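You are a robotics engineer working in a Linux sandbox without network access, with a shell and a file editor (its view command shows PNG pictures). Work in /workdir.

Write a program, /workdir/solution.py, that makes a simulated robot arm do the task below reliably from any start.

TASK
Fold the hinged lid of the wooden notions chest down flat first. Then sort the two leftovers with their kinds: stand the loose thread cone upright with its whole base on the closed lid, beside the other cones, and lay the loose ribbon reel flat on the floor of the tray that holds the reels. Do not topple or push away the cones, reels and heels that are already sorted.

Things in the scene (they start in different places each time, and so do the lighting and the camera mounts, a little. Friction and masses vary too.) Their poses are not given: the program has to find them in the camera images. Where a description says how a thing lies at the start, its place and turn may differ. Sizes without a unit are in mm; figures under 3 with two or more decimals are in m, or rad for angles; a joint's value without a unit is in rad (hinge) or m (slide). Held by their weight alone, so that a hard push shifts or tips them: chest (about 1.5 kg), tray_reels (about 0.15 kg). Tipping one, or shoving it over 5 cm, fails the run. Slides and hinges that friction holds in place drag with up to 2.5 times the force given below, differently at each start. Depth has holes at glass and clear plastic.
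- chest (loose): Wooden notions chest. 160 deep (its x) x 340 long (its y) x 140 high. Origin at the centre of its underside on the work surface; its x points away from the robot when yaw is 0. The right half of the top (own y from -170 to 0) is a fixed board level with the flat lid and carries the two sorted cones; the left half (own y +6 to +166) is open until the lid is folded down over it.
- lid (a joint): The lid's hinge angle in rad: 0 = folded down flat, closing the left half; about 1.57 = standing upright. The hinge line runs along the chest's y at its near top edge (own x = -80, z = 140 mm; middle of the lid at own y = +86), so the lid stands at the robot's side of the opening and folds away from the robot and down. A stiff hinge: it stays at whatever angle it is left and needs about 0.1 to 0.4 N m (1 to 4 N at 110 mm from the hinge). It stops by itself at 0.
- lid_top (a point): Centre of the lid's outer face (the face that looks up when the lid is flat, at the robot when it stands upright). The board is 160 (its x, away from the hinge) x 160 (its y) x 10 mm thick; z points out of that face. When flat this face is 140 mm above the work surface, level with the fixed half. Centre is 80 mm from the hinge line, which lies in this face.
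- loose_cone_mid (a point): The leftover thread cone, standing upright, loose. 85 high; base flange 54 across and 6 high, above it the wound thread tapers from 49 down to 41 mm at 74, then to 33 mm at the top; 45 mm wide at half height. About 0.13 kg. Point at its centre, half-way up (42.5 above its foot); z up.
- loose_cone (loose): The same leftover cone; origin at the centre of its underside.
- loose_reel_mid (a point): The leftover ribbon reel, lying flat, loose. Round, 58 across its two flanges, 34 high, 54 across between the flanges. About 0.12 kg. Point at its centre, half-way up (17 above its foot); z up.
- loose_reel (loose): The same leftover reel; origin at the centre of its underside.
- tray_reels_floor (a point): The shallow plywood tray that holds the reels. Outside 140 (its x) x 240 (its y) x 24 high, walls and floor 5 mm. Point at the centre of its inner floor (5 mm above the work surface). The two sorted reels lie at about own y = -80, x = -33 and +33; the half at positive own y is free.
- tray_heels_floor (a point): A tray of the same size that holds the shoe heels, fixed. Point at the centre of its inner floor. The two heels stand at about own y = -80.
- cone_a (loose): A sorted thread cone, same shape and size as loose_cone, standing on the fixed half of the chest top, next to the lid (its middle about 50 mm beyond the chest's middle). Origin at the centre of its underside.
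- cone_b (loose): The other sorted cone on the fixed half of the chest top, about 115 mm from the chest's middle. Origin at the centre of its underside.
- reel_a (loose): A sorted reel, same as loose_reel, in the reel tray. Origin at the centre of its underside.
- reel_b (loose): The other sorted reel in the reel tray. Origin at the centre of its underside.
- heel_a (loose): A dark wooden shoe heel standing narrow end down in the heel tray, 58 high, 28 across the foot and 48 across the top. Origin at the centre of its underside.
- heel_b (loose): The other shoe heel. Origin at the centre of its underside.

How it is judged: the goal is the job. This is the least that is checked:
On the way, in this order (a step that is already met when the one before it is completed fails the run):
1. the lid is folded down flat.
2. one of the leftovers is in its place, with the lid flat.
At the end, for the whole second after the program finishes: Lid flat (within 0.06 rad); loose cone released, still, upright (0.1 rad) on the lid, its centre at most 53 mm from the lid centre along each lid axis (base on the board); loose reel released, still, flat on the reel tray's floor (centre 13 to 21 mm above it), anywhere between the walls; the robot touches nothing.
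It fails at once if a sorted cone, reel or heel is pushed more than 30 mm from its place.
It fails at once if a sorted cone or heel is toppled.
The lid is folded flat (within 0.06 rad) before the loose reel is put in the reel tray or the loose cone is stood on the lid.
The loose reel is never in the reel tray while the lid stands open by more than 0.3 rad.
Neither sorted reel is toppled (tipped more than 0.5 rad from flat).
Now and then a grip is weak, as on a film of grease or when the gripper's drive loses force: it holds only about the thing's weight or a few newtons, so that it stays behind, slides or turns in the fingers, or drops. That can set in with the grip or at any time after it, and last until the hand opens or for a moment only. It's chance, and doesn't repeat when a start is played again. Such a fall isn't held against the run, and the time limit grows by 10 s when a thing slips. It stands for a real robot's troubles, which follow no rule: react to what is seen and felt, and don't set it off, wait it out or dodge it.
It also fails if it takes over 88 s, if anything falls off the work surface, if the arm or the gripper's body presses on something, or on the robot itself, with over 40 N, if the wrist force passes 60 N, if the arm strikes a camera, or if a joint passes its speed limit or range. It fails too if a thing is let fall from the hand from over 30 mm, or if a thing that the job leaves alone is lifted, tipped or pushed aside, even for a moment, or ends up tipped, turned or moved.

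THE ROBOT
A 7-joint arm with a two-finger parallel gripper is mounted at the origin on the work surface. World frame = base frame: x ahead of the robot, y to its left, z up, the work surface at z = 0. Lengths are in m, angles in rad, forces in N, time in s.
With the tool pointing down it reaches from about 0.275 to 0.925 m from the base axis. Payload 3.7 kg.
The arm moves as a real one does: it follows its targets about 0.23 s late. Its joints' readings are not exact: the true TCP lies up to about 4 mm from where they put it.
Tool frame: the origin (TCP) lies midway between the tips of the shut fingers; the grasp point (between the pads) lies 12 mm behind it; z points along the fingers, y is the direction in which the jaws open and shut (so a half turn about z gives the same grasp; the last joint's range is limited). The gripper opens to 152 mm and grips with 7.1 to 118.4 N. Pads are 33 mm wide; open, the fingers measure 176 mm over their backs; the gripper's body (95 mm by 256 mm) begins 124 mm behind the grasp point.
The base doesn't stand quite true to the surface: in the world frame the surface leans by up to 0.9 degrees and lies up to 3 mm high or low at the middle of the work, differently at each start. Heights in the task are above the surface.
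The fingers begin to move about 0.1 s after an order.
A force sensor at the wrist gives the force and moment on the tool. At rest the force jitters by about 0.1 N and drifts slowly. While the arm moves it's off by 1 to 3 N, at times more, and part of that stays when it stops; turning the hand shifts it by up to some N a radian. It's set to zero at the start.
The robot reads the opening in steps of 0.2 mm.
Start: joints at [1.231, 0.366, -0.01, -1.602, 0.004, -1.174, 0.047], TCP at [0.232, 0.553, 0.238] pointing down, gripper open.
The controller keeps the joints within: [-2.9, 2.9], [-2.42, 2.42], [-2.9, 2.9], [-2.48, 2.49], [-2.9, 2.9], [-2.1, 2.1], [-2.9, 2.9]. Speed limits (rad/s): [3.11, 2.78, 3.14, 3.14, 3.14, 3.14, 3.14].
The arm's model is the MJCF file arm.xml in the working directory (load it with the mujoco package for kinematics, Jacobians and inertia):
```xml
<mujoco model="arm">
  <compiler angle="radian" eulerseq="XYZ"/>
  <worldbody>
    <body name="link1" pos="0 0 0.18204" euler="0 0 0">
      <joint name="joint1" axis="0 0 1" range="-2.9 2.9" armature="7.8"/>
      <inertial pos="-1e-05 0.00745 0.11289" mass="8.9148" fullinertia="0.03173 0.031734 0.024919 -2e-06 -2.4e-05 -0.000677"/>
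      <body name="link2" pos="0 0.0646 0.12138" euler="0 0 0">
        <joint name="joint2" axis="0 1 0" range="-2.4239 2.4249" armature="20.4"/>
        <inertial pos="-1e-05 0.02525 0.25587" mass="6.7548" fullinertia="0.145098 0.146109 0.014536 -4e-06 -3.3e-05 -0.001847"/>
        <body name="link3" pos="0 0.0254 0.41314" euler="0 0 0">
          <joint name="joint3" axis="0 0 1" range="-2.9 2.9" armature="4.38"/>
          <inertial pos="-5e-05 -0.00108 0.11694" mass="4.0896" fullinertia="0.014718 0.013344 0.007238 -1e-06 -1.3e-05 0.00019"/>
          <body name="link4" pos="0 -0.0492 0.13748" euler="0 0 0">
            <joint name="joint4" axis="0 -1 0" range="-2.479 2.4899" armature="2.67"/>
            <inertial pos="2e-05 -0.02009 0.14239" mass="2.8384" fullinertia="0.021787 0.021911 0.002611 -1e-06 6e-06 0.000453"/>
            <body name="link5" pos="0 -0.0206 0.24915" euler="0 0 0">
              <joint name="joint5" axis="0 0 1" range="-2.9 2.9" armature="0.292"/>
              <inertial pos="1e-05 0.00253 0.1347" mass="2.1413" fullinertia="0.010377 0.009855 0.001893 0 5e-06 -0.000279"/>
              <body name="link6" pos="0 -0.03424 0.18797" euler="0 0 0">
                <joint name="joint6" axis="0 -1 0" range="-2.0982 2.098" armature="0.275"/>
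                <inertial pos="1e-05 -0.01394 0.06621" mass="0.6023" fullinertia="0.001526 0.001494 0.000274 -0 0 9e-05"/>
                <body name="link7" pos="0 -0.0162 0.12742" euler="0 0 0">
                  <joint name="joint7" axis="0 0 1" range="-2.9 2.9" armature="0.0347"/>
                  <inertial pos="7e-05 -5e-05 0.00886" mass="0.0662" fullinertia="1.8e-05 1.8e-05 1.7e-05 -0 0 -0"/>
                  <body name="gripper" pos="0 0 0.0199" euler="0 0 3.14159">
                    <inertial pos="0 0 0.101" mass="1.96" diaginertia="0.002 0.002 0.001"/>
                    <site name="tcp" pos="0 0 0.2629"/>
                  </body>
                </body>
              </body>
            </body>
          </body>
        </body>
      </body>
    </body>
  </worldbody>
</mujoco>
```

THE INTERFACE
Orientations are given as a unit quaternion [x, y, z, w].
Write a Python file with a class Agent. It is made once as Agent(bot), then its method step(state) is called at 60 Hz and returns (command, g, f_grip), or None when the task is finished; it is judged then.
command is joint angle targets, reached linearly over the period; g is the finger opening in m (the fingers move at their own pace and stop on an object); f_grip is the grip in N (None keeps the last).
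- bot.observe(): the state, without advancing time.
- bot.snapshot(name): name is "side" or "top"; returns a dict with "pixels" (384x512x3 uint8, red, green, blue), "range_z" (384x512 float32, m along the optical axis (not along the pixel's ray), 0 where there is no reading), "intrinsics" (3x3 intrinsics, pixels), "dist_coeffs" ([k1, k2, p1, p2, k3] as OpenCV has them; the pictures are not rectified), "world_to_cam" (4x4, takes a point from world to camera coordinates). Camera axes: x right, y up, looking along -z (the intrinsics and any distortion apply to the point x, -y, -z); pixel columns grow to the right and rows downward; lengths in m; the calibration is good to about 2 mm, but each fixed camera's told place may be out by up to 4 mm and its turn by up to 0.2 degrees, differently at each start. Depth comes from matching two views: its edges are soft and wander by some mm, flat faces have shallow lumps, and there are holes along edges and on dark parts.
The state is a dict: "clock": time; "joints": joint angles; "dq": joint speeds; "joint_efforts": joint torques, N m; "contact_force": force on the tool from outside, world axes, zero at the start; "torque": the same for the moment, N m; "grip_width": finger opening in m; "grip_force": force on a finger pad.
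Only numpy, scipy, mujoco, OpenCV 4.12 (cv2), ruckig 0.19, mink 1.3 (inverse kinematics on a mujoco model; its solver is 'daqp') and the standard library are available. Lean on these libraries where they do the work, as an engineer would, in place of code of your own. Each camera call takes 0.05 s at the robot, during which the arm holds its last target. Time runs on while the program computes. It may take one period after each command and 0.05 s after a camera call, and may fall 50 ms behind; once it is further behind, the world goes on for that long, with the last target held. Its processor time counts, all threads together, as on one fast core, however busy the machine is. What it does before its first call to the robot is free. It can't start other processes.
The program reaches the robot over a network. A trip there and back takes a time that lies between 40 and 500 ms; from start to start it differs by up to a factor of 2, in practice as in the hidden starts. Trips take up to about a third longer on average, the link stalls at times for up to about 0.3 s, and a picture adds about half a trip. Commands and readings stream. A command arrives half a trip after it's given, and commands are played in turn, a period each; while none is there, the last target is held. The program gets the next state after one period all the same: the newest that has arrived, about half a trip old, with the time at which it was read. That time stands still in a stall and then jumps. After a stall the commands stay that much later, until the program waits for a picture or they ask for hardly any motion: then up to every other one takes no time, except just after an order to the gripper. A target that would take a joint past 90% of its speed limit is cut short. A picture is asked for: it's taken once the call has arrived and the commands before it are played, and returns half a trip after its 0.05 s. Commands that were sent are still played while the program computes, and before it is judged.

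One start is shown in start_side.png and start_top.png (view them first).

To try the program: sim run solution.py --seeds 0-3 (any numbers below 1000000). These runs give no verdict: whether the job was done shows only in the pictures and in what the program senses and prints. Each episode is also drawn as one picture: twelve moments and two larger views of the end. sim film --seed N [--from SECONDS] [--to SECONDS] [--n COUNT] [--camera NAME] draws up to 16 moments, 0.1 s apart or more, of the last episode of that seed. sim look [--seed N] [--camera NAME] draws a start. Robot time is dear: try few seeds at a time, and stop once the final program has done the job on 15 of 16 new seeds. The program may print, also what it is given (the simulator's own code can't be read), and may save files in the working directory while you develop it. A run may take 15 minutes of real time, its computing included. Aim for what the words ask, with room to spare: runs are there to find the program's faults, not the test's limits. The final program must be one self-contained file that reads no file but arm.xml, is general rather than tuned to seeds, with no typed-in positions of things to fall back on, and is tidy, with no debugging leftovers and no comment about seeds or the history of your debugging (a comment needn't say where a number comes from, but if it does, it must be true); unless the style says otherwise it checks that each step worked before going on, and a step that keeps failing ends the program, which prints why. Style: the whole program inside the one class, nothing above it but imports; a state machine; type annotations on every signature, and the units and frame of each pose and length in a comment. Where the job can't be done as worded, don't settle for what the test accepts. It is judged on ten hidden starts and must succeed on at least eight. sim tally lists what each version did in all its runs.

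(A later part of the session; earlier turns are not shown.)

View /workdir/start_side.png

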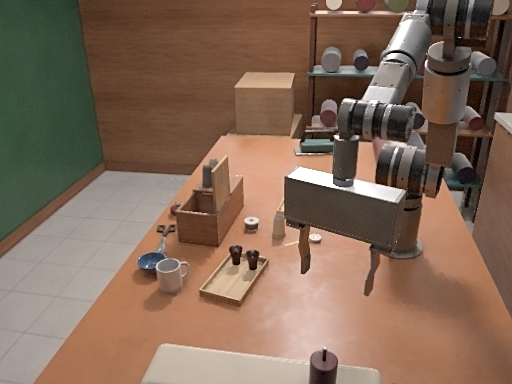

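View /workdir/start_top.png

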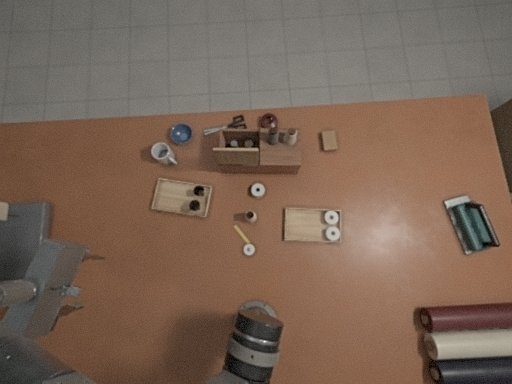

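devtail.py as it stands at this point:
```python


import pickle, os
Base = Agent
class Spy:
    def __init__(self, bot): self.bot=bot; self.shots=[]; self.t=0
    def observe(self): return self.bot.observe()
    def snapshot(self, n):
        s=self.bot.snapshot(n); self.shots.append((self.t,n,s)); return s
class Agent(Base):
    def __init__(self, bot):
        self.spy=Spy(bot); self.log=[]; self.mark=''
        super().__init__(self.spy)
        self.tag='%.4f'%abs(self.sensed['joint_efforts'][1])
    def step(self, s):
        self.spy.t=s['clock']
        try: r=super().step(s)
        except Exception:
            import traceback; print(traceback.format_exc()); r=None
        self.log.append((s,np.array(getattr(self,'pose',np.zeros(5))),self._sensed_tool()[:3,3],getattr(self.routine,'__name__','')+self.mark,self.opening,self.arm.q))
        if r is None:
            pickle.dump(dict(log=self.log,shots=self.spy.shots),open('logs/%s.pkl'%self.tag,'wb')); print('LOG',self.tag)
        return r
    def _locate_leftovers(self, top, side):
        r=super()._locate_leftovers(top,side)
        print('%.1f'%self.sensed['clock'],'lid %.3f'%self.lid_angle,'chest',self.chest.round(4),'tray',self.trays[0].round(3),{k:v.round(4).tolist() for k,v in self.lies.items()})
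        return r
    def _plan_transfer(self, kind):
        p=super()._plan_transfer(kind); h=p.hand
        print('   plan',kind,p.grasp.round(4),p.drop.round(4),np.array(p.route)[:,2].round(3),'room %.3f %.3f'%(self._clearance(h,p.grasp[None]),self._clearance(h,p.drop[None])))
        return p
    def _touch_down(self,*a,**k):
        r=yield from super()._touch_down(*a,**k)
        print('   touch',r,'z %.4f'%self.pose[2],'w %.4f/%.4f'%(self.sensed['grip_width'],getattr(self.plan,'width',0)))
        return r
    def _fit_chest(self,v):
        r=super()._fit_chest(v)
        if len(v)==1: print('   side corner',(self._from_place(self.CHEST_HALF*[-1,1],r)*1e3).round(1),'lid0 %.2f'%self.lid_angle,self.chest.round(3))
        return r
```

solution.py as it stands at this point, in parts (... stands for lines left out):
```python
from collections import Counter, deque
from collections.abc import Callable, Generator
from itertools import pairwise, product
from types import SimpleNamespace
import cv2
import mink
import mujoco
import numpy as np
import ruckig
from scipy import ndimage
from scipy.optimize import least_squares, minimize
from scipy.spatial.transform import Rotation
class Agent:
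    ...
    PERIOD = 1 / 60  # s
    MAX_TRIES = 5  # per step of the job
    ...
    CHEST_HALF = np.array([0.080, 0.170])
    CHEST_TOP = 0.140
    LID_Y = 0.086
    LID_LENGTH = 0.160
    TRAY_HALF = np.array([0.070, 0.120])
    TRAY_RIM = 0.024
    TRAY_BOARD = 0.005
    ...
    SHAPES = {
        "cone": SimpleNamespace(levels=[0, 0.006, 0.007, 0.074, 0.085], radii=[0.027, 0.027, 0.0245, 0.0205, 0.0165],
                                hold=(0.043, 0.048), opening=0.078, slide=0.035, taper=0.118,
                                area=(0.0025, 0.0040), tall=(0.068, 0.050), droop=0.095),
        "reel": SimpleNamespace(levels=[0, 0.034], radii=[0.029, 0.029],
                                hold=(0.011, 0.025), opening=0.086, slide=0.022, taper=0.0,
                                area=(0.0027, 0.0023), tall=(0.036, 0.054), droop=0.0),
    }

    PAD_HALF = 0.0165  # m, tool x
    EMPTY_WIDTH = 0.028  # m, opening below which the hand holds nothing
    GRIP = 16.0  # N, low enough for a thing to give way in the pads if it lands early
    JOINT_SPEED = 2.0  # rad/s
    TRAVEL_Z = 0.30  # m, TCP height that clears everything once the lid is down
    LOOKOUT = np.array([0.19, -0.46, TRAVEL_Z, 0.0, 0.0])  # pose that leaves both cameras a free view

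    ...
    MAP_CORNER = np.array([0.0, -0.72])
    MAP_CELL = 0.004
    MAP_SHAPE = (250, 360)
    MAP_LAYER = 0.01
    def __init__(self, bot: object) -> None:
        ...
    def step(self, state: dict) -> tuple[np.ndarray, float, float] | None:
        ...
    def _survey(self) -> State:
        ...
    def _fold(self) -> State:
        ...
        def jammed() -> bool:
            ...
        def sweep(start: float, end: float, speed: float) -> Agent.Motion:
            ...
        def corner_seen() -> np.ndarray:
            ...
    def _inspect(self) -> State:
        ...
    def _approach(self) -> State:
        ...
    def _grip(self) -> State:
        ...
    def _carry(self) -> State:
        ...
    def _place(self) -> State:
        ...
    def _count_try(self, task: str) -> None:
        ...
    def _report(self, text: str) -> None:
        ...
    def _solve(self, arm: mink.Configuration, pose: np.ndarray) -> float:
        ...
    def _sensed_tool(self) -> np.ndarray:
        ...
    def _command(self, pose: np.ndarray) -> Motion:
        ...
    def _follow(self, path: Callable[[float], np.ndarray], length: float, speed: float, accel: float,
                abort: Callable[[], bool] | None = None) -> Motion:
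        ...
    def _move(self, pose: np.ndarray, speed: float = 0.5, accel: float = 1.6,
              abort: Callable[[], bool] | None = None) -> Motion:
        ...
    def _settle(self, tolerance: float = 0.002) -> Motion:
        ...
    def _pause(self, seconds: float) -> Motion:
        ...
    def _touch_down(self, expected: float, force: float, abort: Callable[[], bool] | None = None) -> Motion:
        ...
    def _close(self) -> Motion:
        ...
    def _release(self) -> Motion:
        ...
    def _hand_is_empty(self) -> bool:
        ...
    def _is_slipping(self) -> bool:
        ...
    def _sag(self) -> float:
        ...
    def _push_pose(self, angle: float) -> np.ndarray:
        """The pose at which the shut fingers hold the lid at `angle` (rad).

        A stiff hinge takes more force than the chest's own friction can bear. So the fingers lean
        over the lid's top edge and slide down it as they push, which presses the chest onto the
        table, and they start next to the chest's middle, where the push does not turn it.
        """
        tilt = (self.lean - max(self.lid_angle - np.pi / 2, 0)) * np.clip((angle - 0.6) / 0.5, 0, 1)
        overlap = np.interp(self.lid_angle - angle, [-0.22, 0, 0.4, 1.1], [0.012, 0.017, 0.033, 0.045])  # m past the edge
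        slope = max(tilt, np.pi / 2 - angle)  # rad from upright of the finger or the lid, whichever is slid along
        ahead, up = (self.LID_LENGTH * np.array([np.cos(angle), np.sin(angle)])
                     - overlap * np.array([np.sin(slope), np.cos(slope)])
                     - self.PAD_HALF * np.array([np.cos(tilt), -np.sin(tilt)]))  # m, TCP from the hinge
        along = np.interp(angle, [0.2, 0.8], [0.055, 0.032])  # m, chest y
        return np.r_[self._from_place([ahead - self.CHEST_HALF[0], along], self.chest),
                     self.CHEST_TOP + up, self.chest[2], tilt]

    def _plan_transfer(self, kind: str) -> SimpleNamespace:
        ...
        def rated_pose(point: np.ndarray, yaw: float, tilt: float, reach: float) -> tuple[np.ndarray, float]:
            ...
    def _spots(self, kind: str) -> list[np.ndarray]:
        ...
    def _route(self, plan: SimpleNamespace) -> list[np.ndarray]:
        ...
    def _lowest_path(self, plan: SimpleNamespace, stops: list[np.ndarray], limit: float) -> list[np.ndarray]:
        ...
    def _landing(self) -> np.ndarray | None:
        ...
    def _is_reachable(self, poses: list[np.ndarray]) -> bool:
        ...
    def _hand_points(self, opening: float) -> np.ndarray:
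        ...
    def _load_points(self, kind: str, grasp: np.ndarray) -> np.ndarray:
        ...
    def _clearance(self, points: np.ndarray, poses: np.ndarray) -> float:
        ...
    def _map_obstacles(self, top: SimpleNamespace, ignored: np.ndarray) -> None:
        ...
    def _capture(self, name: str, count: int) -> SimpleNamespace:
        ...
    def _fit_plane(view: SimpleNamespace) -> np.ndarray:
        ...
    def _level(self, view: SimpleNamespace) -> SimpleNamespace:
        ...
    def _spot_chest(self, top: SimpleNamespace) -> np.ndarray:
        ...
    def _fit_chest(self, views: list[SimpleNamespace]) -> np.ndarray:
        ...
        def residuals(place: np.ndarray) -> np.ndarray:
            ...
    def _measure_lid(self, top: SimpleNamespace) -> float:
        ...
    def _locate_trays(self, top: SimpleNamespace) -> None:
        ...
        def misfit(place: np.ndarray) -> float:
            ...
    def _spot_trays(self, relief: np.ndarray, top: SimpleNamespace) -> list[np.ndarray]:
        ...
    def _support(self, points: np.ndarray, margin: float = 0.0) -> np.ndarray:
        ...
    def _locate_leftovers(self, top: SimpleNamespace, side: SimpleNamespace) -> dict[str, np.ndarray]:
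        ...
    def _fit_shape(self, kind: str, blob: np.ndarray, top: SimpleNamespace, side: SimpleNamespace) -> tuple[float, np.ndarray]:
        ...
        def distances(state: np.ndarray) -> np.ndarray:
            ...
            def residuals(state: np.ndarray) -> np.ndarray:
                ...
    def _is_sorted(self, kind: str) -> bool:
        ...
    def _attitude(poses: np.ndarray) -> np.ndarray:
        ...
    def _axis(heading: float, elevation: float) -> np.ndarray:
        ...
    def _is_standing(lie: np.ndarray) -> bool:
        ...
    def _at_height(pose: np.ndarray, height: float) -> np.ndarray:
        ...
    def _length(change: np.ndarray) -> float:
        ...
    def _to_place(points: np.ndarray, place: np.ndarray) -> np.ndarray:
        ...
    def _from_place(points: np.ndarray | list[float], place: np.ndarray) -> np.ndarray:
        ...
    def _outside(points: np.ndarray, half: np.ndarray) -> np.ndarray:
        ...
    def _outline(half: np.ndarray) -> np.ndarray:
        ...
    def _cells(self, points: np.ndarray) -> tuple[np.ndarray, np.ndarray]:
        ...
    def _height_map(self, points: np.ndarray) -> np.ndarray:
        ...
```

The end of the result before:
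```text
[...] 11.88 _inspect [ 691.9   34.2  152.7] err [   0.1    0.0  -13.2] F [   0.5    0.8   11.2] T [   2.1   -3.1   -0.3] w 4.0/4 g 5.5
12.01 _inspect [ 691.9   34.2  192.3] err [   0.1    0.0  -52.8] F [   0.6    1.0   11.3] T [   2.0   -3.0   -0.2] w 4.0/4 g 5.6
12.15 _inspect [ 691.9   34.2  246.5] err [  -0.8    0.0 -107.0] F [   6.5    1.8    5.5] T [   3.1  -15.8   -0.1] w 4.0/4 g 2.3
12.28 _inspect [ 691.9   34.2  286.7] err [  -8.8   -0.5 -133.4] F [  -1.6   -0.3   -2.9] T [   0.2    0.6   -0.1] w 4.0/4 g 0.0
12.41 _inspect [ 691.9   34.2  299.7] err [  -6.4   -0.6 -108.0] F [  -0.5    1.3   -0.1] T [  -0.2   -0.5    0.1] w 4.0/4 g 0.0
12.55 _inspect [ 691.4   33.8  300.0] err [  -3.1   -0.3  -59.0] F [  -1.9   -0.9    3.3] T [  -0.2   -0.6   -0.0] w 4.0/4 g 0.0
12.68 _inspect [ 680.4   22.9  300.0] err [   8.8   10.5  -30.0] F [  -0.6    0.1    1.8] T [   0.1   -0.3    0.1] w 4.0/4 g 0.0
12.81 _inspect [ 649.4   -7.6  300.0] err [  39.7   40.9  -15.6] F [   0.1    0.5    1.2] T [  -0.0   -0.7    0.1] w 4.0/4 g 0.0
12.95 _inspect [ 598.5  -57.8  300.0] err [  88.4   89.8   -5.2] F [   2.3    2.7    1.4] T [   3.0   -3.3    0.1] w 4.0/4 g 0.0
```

```bash
cd /workdir; python - <<'E'
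s=open('solution.py').read()
def rep(a,b):
    global s
    assert s.count(a)==1,a
    s=s.replace(a,b)
rep("        along = np.interp(angle, [0.2, 0.8], [0.055, 0.032])  # m, chest y\n","")
rep("self.CHEST_HALF[0], along]","self.CHEST_HALF[0], self.PUSH_Y]")
rep("and they start next to the chest's middle, where the push does not turn it.","and they stay near the chest's middle, where the push hardly turns it.")
rep("    PAD_HALF =","    PUSH_Y = 0.036  # m, chest y at which the lid is pushed\n    PAD_HALF =")
open('solution.py','w').write(s)
E
(cat solution.py devtail.py; echo "WHAT='reel'"; cat inject.py) > inj.py; sim run inj.py --seeds 12-14 | grep -v 'side corner'; (cat solution.py devtail.py; echo "WHAT='cone'"; cat inject.py) > inj.py; sim run inj.py --seeds 15-18| grep -v 'side corner'
```

```text
seed 12: ran (69.03 s, 0.8 s of it while the program computed)
  peaks (forces smoothed over 0.04 s; joint_speed as a share of its limit): {'wrist_N': 12.43, 'joint_speed': 0.61}
  printed:
       touch True z 0.1411 w 0.0040/0.0000
    14.2 lid -0.004 chest [ 0.6743  0.1288 -0.106 ] tray [ 0.519 -0.43  -0.022] {'reel': [0.509, -0.0895, 0.017, 0.0, 1.5708], 'cone': [0.508, 0.0194, 0.0425, 0.0, 1.5708]}
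       plan cone [0.508  0.0194 0.043  0.     0.    ] [0.6823 0.2044 0.183  0.     0.    ] [0.083 0.083 0.223 0.223] room 0.033 0.050
       touch True z 0.1834 w 0.0434/0.0434
    29.8 lid -0.004 chest [ 0.6747  0.1286 -0.0995] tray [ 0.519 -0.43  -0.022] {'reel': [0.5096, -0.0919, 0.017, 0.0, 1.5708], 'cone': [0.6832, 0.208, 0.1825, 0.0, 1.5708]}
       plan reel [ 0.5096 -0.0919  0.011   0.1745  0.    ] [ 0.5199 -0.3952  0.016  -0.5236  0.    ] [0.063 0.063] room 0.032 0.026
       TOPPLE [0.44 0.12 0.04 1.65 0.8 ]
       touch True z 0.0304 w 0.0571/0.0860
    47.4 lid -0.004 chest [ 0.6739  0.1284 -0.1037] tray [ 0.519 -0.431 -0.024] {'reel': [0.4409, 0.1238, 0.0306, -1.4195, -0.023], 'cone': [0.685, 0.2073, 0.1825, 0.0, 1.5708]}
    48.6 lid -0.004 chest [ 0.6744  0.1282 -0.1097] tray [ 0.52  -0.43  -0.032] {'reel': [0.4394, 0.1261, 0.0294, 1.6626, -0.0107], 'cone': [0.6846, 0.2082, 0.1825, 0.0, 1.5708]}
       plan reel [0.4393 0.1272 0.0253 1.6626 1.0472] [ 0.5249 -0.3945  0.0231  0.2618 -0.5343] [0.092 0.092 0.092] room 0.045 0.026
       touch True z 0.0271 w 0.0571/0.0571
    67.0 lid -0.004 chest [ 0.6733  0.128  -0.1024] tray [ 0.519 -0.43  -0.016] {'reel': [0.5231, -0.3889, 0.022, 0.0, 1.5708], 'cone': [0.6853, 0.2081, 0.1825, 0.0, 1.5708]}
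     67.0 s: the lid is flat, the cone stands on it and the reel lies in its tray
    LOG 66.1591
seed 13: stopped at 56.71 s: the arm or the gripper's body pressed on something with over 40 N (56.71 s, 0.39 s of it while the program computed)
  peaks (forces smoothed over 0.04 s; joint_speed as a share of its limit): {'wrist_N': 46.44, 'joint_speed': 0.63}
  printed:
       touch True z 0.1380 w 0.0040/0.0000
    14.0 lid -0.012 chest [ 0.6463 -0.0223 -0.0664] tray [ 0.577 -0.374 -0.052] {'reel': [0.4088, 0.1333, 0.017, 0.0, 1.5708], 'cone': [0.4439, -0.0699, 0.0425, 0.0, 1.5708]}
       plan cone [ 0.4439 -0.0699  0.043   0.      0.    ] [0.6513 0.0535 0.183  0.     0.    ] [0.083 0.083 0.223 0.223] room 0.100 0.044
       touch True z 0.1836 w 0.0434/0.0434
    29.2 lid -0.012 chest [ 0.6474 -0.0213 -0.0664] tray [ 0.577 -0.374 -0.058] {'reel': [0.4092, 0.1331, 0.017, 0.0, 1.5708], 'cone': [0.65, 0.0572, 0.1825, 0.0, 1.5708]}
       plan reel [0.4092 0.1331 0.011  0.     0.    ] [ 0.5793 -0.3393  0.016   0.      0.    ] [0.063 0.063 0.063] room 0.096 0.024
       TOPPLE [0.44 0.03 0.04 2.16 0.8 ]
       touch False z 0.0500 w 0.0005/0.0860
seed 14: stopped at 43.71 s: the arm or the gripper's body pressed on something with over 40 N (gripper body/arm wrist3 on loose_cone_c1) (43.71 s, 0.4 s of it while the program computed)
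  peaks (forces smoothed over 0.04 s; joint_speed as a share of its limit): {'wrist_N': 46.14, 'joint_speed': 0.62}
  printed:
       touch True z 0.1380 w 0.0040/0.0000
    14.4 lid -0.008 chest [ 0.5671 -0.0294  0.1139] tray [ 0.623  0.306 -0.   ] {'reel': [0.4226, -0.2148, 0.017, 0.0, 1.5708], 'cone': [0.4885, 0.1934, 0.0425, 0.0, 1.5708]}
       plan cone [ 0.4885  0.1934  0.043  -1.0472  0.    ] [ 0.5585  0.0461  0.183  -1.0472  0.    ] [0.083 0.083 0.083 0.223 0.223] room 0.030 0.082
     21.7 s: the grip on the cone is weak, gripping again
       touch True z 0.1835 w 0.0434/0.0434
    34.8 lid -0.008 chest [ 0.567  -0.0289  0.1159] tray [0.624 0.306 0.   ] {'reel': [0.4215, -0.2161, 0.017, 0.0, 1.5708], 'cone': [0.5594, 0.0502, 0.1825, 0.0, 1.5708]}
       plan reel [ 0.4215 -0.2161  0.011   0.      0.    ] [0.6235 0.3405 0.016  0.     0.    ] [0.173 0.173 0.173] room 0.026 0.028
       TOPPLE [ 0.44 -0.09  0.04  1.67  0.8 ]
seed 12 drawn, picture: /workdir/pics/film_35_12.png
seed 13 drawn, picture: /workdir/pics/film_35_13.png
seed 14 drawn, picture: /workdir/pics/film_35_14.png
3 run
seed 15: ran (77.47 s, 1.08 s of it while the program computed)
  peaks (forces smoothed over 0.04 s; joint_speed as a share of its limit): {'wrist_N': 8.36, 'joint_speed': 0.6}
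  printed:
       touch True z 0.1387 w 0.0040/0.0000
    15.0 lid -0.007 chest [ 0.6775  0.0811 -0.1336] tray [0.538 0.449 0.193] {'reel': [0.454, -0.0662, 0.017, 0.0, 1.5708], 'cone': [0.4248, 0.0942, 0.0425, 0.0, 1.5708]}
       plan cone [0.4248 0.0942 0.043  0.     0.    ] [0.6876 0.1565 0.183  0.     0.    ] [0.083 0.083 0.223 0.223] room 0.091 0.056
       TOPPLE [0.44 0.06 0.05 2.03 0.85]
       touch True z 0.0559 w 0.0426/0.0780
    29.5 lid -0.007 chest [ 0.6775  0.0808 -0.1286] tray [0.538 0.45  0.189] {'reel': [0.4535, -0.0651, 0.017, 0.0, 1.5708], 'cone': [0.4351, 0.0698, 0.0256, 2.0691, -0.1064]}
    30.8 lid -0.007 chest [ 0.6771  0.0813 -0.1297] tray [0.538 0.449 0.19 ] {'reel': [0.4522, -0.0653, 0.017, 0.0, 1.5708], 'cone': [0.4335, 0.0712, 0.0243, 2.0585, -0.0998]}
       plan cone [0.4342 0.0699 0.0198 2.0585 1.0472] [ 0.6846  0.1607  0.1815  2.0944 -0.6234] [0.11  0.11  0.222 0.222] room 0.096 0.053
       touch True z 0.1797 w 0.0439/0.0439
    53.7 lid -0.007 chest [ 0.677   0.0816 -0.1373] tray [0.538 0.449 0.186] {'reel': [0.4543, -0.0656, 0.017, 0.0, 1.5708], 'cone': [0.6816, 0.1606, 0.1825, 0.0, 1.5708]}
       plan reel [ 0.4543 -0.0656  0.011   0.      0.    ] [0.5318 0.4833 0.016  0.     0.    ] [0.063 0.063 0.063] room 0.073 0.021
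       touch True z 0.0080 w 0.0563/0.0571
    75.2 lid -0.007 chest [ 0.6774  0.08   -0.1353] tray [0.538 0.45  0.187] {'reel': [0.5307, 0.4825, 0.022, 0.0, 1.5708], 'cone': [0.6825, 0.1607, 0.1825, 0.0, 1.5708]}
     75.2 s: the lid is flat, the cone stands on it and the reel lies in its tray
    LOG 50.2942
seed 16: ran (71.38 s, 0.95 s of it while the program computed)
  peaks (forces smoothed over 0.04 s; joint_speed as a share of its limit): {'wrist_N': 13.54, 'joint_speed': 0.55}
  printed:
       touch True z 0.1401 w 0.0040/0.0000
    13.9 lid 0.000 chest [ 0.6775  0.0862 -0.0536] tray [ 0.608 -0.305  0.237] {'reel': [0.5192, -0.0651, 0.017, 0.0, 1.5708], 'cone': [0.5065, 0.2442, 0.0425, 0.0, 1.5708]}
       plan cone [0.5065 0.2442 0.043  0.     0.    ] [0.6815 0.1621 0.183  0.     0.    ] [0.083 0.083 0.223 0.223] room 0.066 0.057
       TOPPLE [ 0.44  0.12  0.05 -1.57  0.85]
       touch True z 0.0548 w 0.0426/0.0780
    28.9 lid 0.000 chest [ 0.6781  0.0862 -0.0569] tray [ 0.607 -0.305  0.238] {'reel': [0.5203, -0.0654, 0.017, 0.0, 1.5708], 'cone': [0.4389, 0.108, 0.0252, -1.527, -0.0975]}
    30.2 lid 0.000 chest [ 0.6786  0.0865 -0.0629] tray [ 0.608 -0.305  0.247] {'reel': [0.5196, -0.0649, 0.017, 0.0, 1.5708], 'cone': [0.4403, 0.1079, 0.0245, -1.5516, -0.1037]}
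       plan cone [ 0.4404  0.1045  0.0162  1.59   -0.2618] [0.6854 0.1547 0.1867 1.8326 1.4127] [0.096 0.096 0.227 0.227] room 0.028 0.100
       touch True z 0.1866 w 0.0448/0.0448
    52.8 lid 0.000 chest [ 0.6774  0.0861 -0.0666] tray [ 0.607 -0.305  0.241] {'reel': [0.5207, -0.0647, 0.017, 0.0, 1.5708], 'cone': [0.678, 0.162, 0.1825, 0.0, 1.5708]}
       plan reel [ 0.5207 -0.0647  0.011   0.      0.    ] [ 0.5989 -0.2715  0.016   0.2618  0.    ] [0.063 0.063] room 0.020 0.028
       touch True z 0.0161 w 0.0571/0.0571
    69.2 lid 0.000 chest [ 0.6778  0.0869 -0.0565] tray [ 0.607 -0.306  0.239] {'reel': [0.5985, -0.2673, 0.022, 0.0, 1.5708], 'cone': [0.6786, 0.1613, 0.1825, 0.0, 1.5708]}
     69.2 s: the lid is flat, the cone stands on it and the reel lies in its tray
    LOG 65.8673
seed 17: ran (72.01 s, 0.86 s of it while the program computed)
  peaks (forces smoothed over 0.04 s; joint_speed as a share of its limit): {'wrist_N': 14.32, 'joint_speed': 0.59}
  printed:
       touch True z 0.1400 w 0.0040/0.0000
    13.7 lid -0.012 chest [ 0.6668  0.0716 -0.041 ] tray [ 0.409  0.426 -0.221] {'reel': [0.4545, -0.0154, 0.017, 0.0, 1.5708], 'cone': [0.448, 0.1187, 0.0425, 0.0, 1.5708]}
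       plan cone [0.448  0.1187 0.043  0.     0.    ] [0.6699 0.1475 0.183  0.     0.    ] [0.083 0.083 0.223 0.223] room 0.069 0.055
       TOPPLE [0.48 0.12 0.05 1.95 0.85]
       touch True z 0.0567 w 0.0425/0.0780
    28.2 lid -0.012 chest [ 0.6668  0.0713 -0.0425] tray [ 0.409  0.425 -0.214] {'reel': [0.4546, -0.0171, 0.017, 0.0, 1.5708], 'cone': [0.4674, 0.1395, 0.0252, 1.8775, -0.0888]}
    29.5 lid -0.012 chest [ 0.6676  0.0715 -0.0459] tray [ 0.409  0.425 -0.223] {'reel': [0.4542, -0.0155, 0.017, 0.0, 1.5708], 'cone': [0.4658, 0.1402, 0.0244, 1.9288, -0.0825]}
       plan cone [0.4663 0.1388 0.02   1.9288 1.0472] [ 0.6699  0.1518  0.1814  1.8326 -0.6061] [0.09  0.09  0.221 0.221] room 0.039 0.053
       touch True z 0.1856 w 0.0432/0.0432
    50.8 lid -0.012 chest [ 0.6674  0.0726 -0.0459] tray [ 0.41   0.426 -0.215] {'reel': [0.454, -0.017, 0.017, 0.0, 1.5708], 'cone': [0.6624, 0.1579, 0.1825, 0.0, 1.5708]}
       plan reel [ 0.454  -0.017   0.011  -0.1745  0.    ] [ 0.4171  0.4605  0.016  -0.2618  0.    ] [0.063 0.063 0.063] room 0.067 0.026
       touch True z 0.0170 w 0.0571/0.0571
    69.8 lid -0.012 chest [ 0.6676  0.0716 -0.0407] tray [ 0.408  0.424 -0.223] {'reel': [0.4197, 0.4589, 0.022, 0.0, 1.5708], 'cone': [0.6634, 0.1589, 0.1825, 0.0, 1.5708]}
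     69.8 s: the lid is flat, the cone stands on it and the reel lies in its tray
    LOG 50.3332
seed 18: ran (74.93 s, 0.92 s of it while the program computed)
  peaks (forces smoothed over 0.04 s; joint_speed as a share of its limit): {'wrist_N': 12.5, 'joint_speed': 0.61}
  printed:
       touch True z 0.1402 w 0.0040/0.0000
    13.9 lid -0.005 chest [ 0.6689  0.1069 -0.1256] tray [ 0.542  0.464 -0.222] {'reel': [0.428, -0.1578, 0.017, 0.0, 1.5708], 'cone': [0.4866, -0.0466, 0.0425, 0.0, 1.5708]}
       plan cone [ 0.4866 -0.0466  0.043   0.      0.    ] [0.6784 0.1823 0.183  0.     0.    ] [0.083 0.083 0.223 0.223] room 0.059 0.060
       TOPPLE [ 0.44  0.12  0.05 -1.56 -0.85]
       touch True z 0.0512 w 0.0428/0.0780
    30.5 lid -0.005 chest [ 0.6701  0.1071 -0.121 ] tray [ 0.542  0.462 -0.223] {'reel': [0.4288, -0.1557, 0.017, 0.0, 1.5708], 'cone': [0.4343, 0.1268, 0.0261, 1.5765, -0.07]}
    31.8 lid -0.005 chest [ 0.6693  0.1065 -0.1285] tray [ 0.542  0.463 -0.231] {'reel': [0.4256, -0.1571, 0.017, 0.0, 1.5708], 'cone': [0.4336, 0.1316, 0.0251, 1.611, -0.1042]}
       plan cone [0.4337 0.1302 0.0205 1.611  1.0472] [ 0.679   0.1866  0.1815  1.5708 -0.6278] [0.091 0.091 0.222 0.222] room 0.044 0.078
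       touch True z 0.1843 w 0.0434/0.0434
    52.9 lid -0.005 chest [ 0.6694  0.1073 -0.1241] tray [ 0.542  0.464 -0.223] {'reel': [0.4279, -0.1565, 0.017, 0.0, 1.5708], 'cone': [0.6752, 0.1904, 0.1825, 0.0, 1.5708]}
       plan reel [ 0.4279 -0.1565  0.011   0.      0.    ] [0.5502 0.4978 0.016  0.     0.    ] [0.063 0.063 0.063] room 0.096 0.024
       touch True z 0.0162 w 0.0569/0.0569
    72.9 lid -0.005 chest [ 0.669   0.1075 -0.1303] tray [ 0.542  0.463 -0.223] {'reel': [0.548, 0.4996, 0.022, 0.0, 1.5708], 'cone': [0.6755, 0.1904, 0.1825, 0.0, 1.5708]}
     72.9 s: the lid is flat, the cone stands on it and the reel lies in its tray
    LOG 66.8797
seed 15 drawn, picture: /workdir/pics/film_39_15.png
seed 16 drawn, picture: /workdir/pics/film_39_16.png
seed 17 drawn, picture: /workdir/pics/film_39_17.png
seed 18 drawn, picture: /workdir/pics/film_39_18.png
4 run
```

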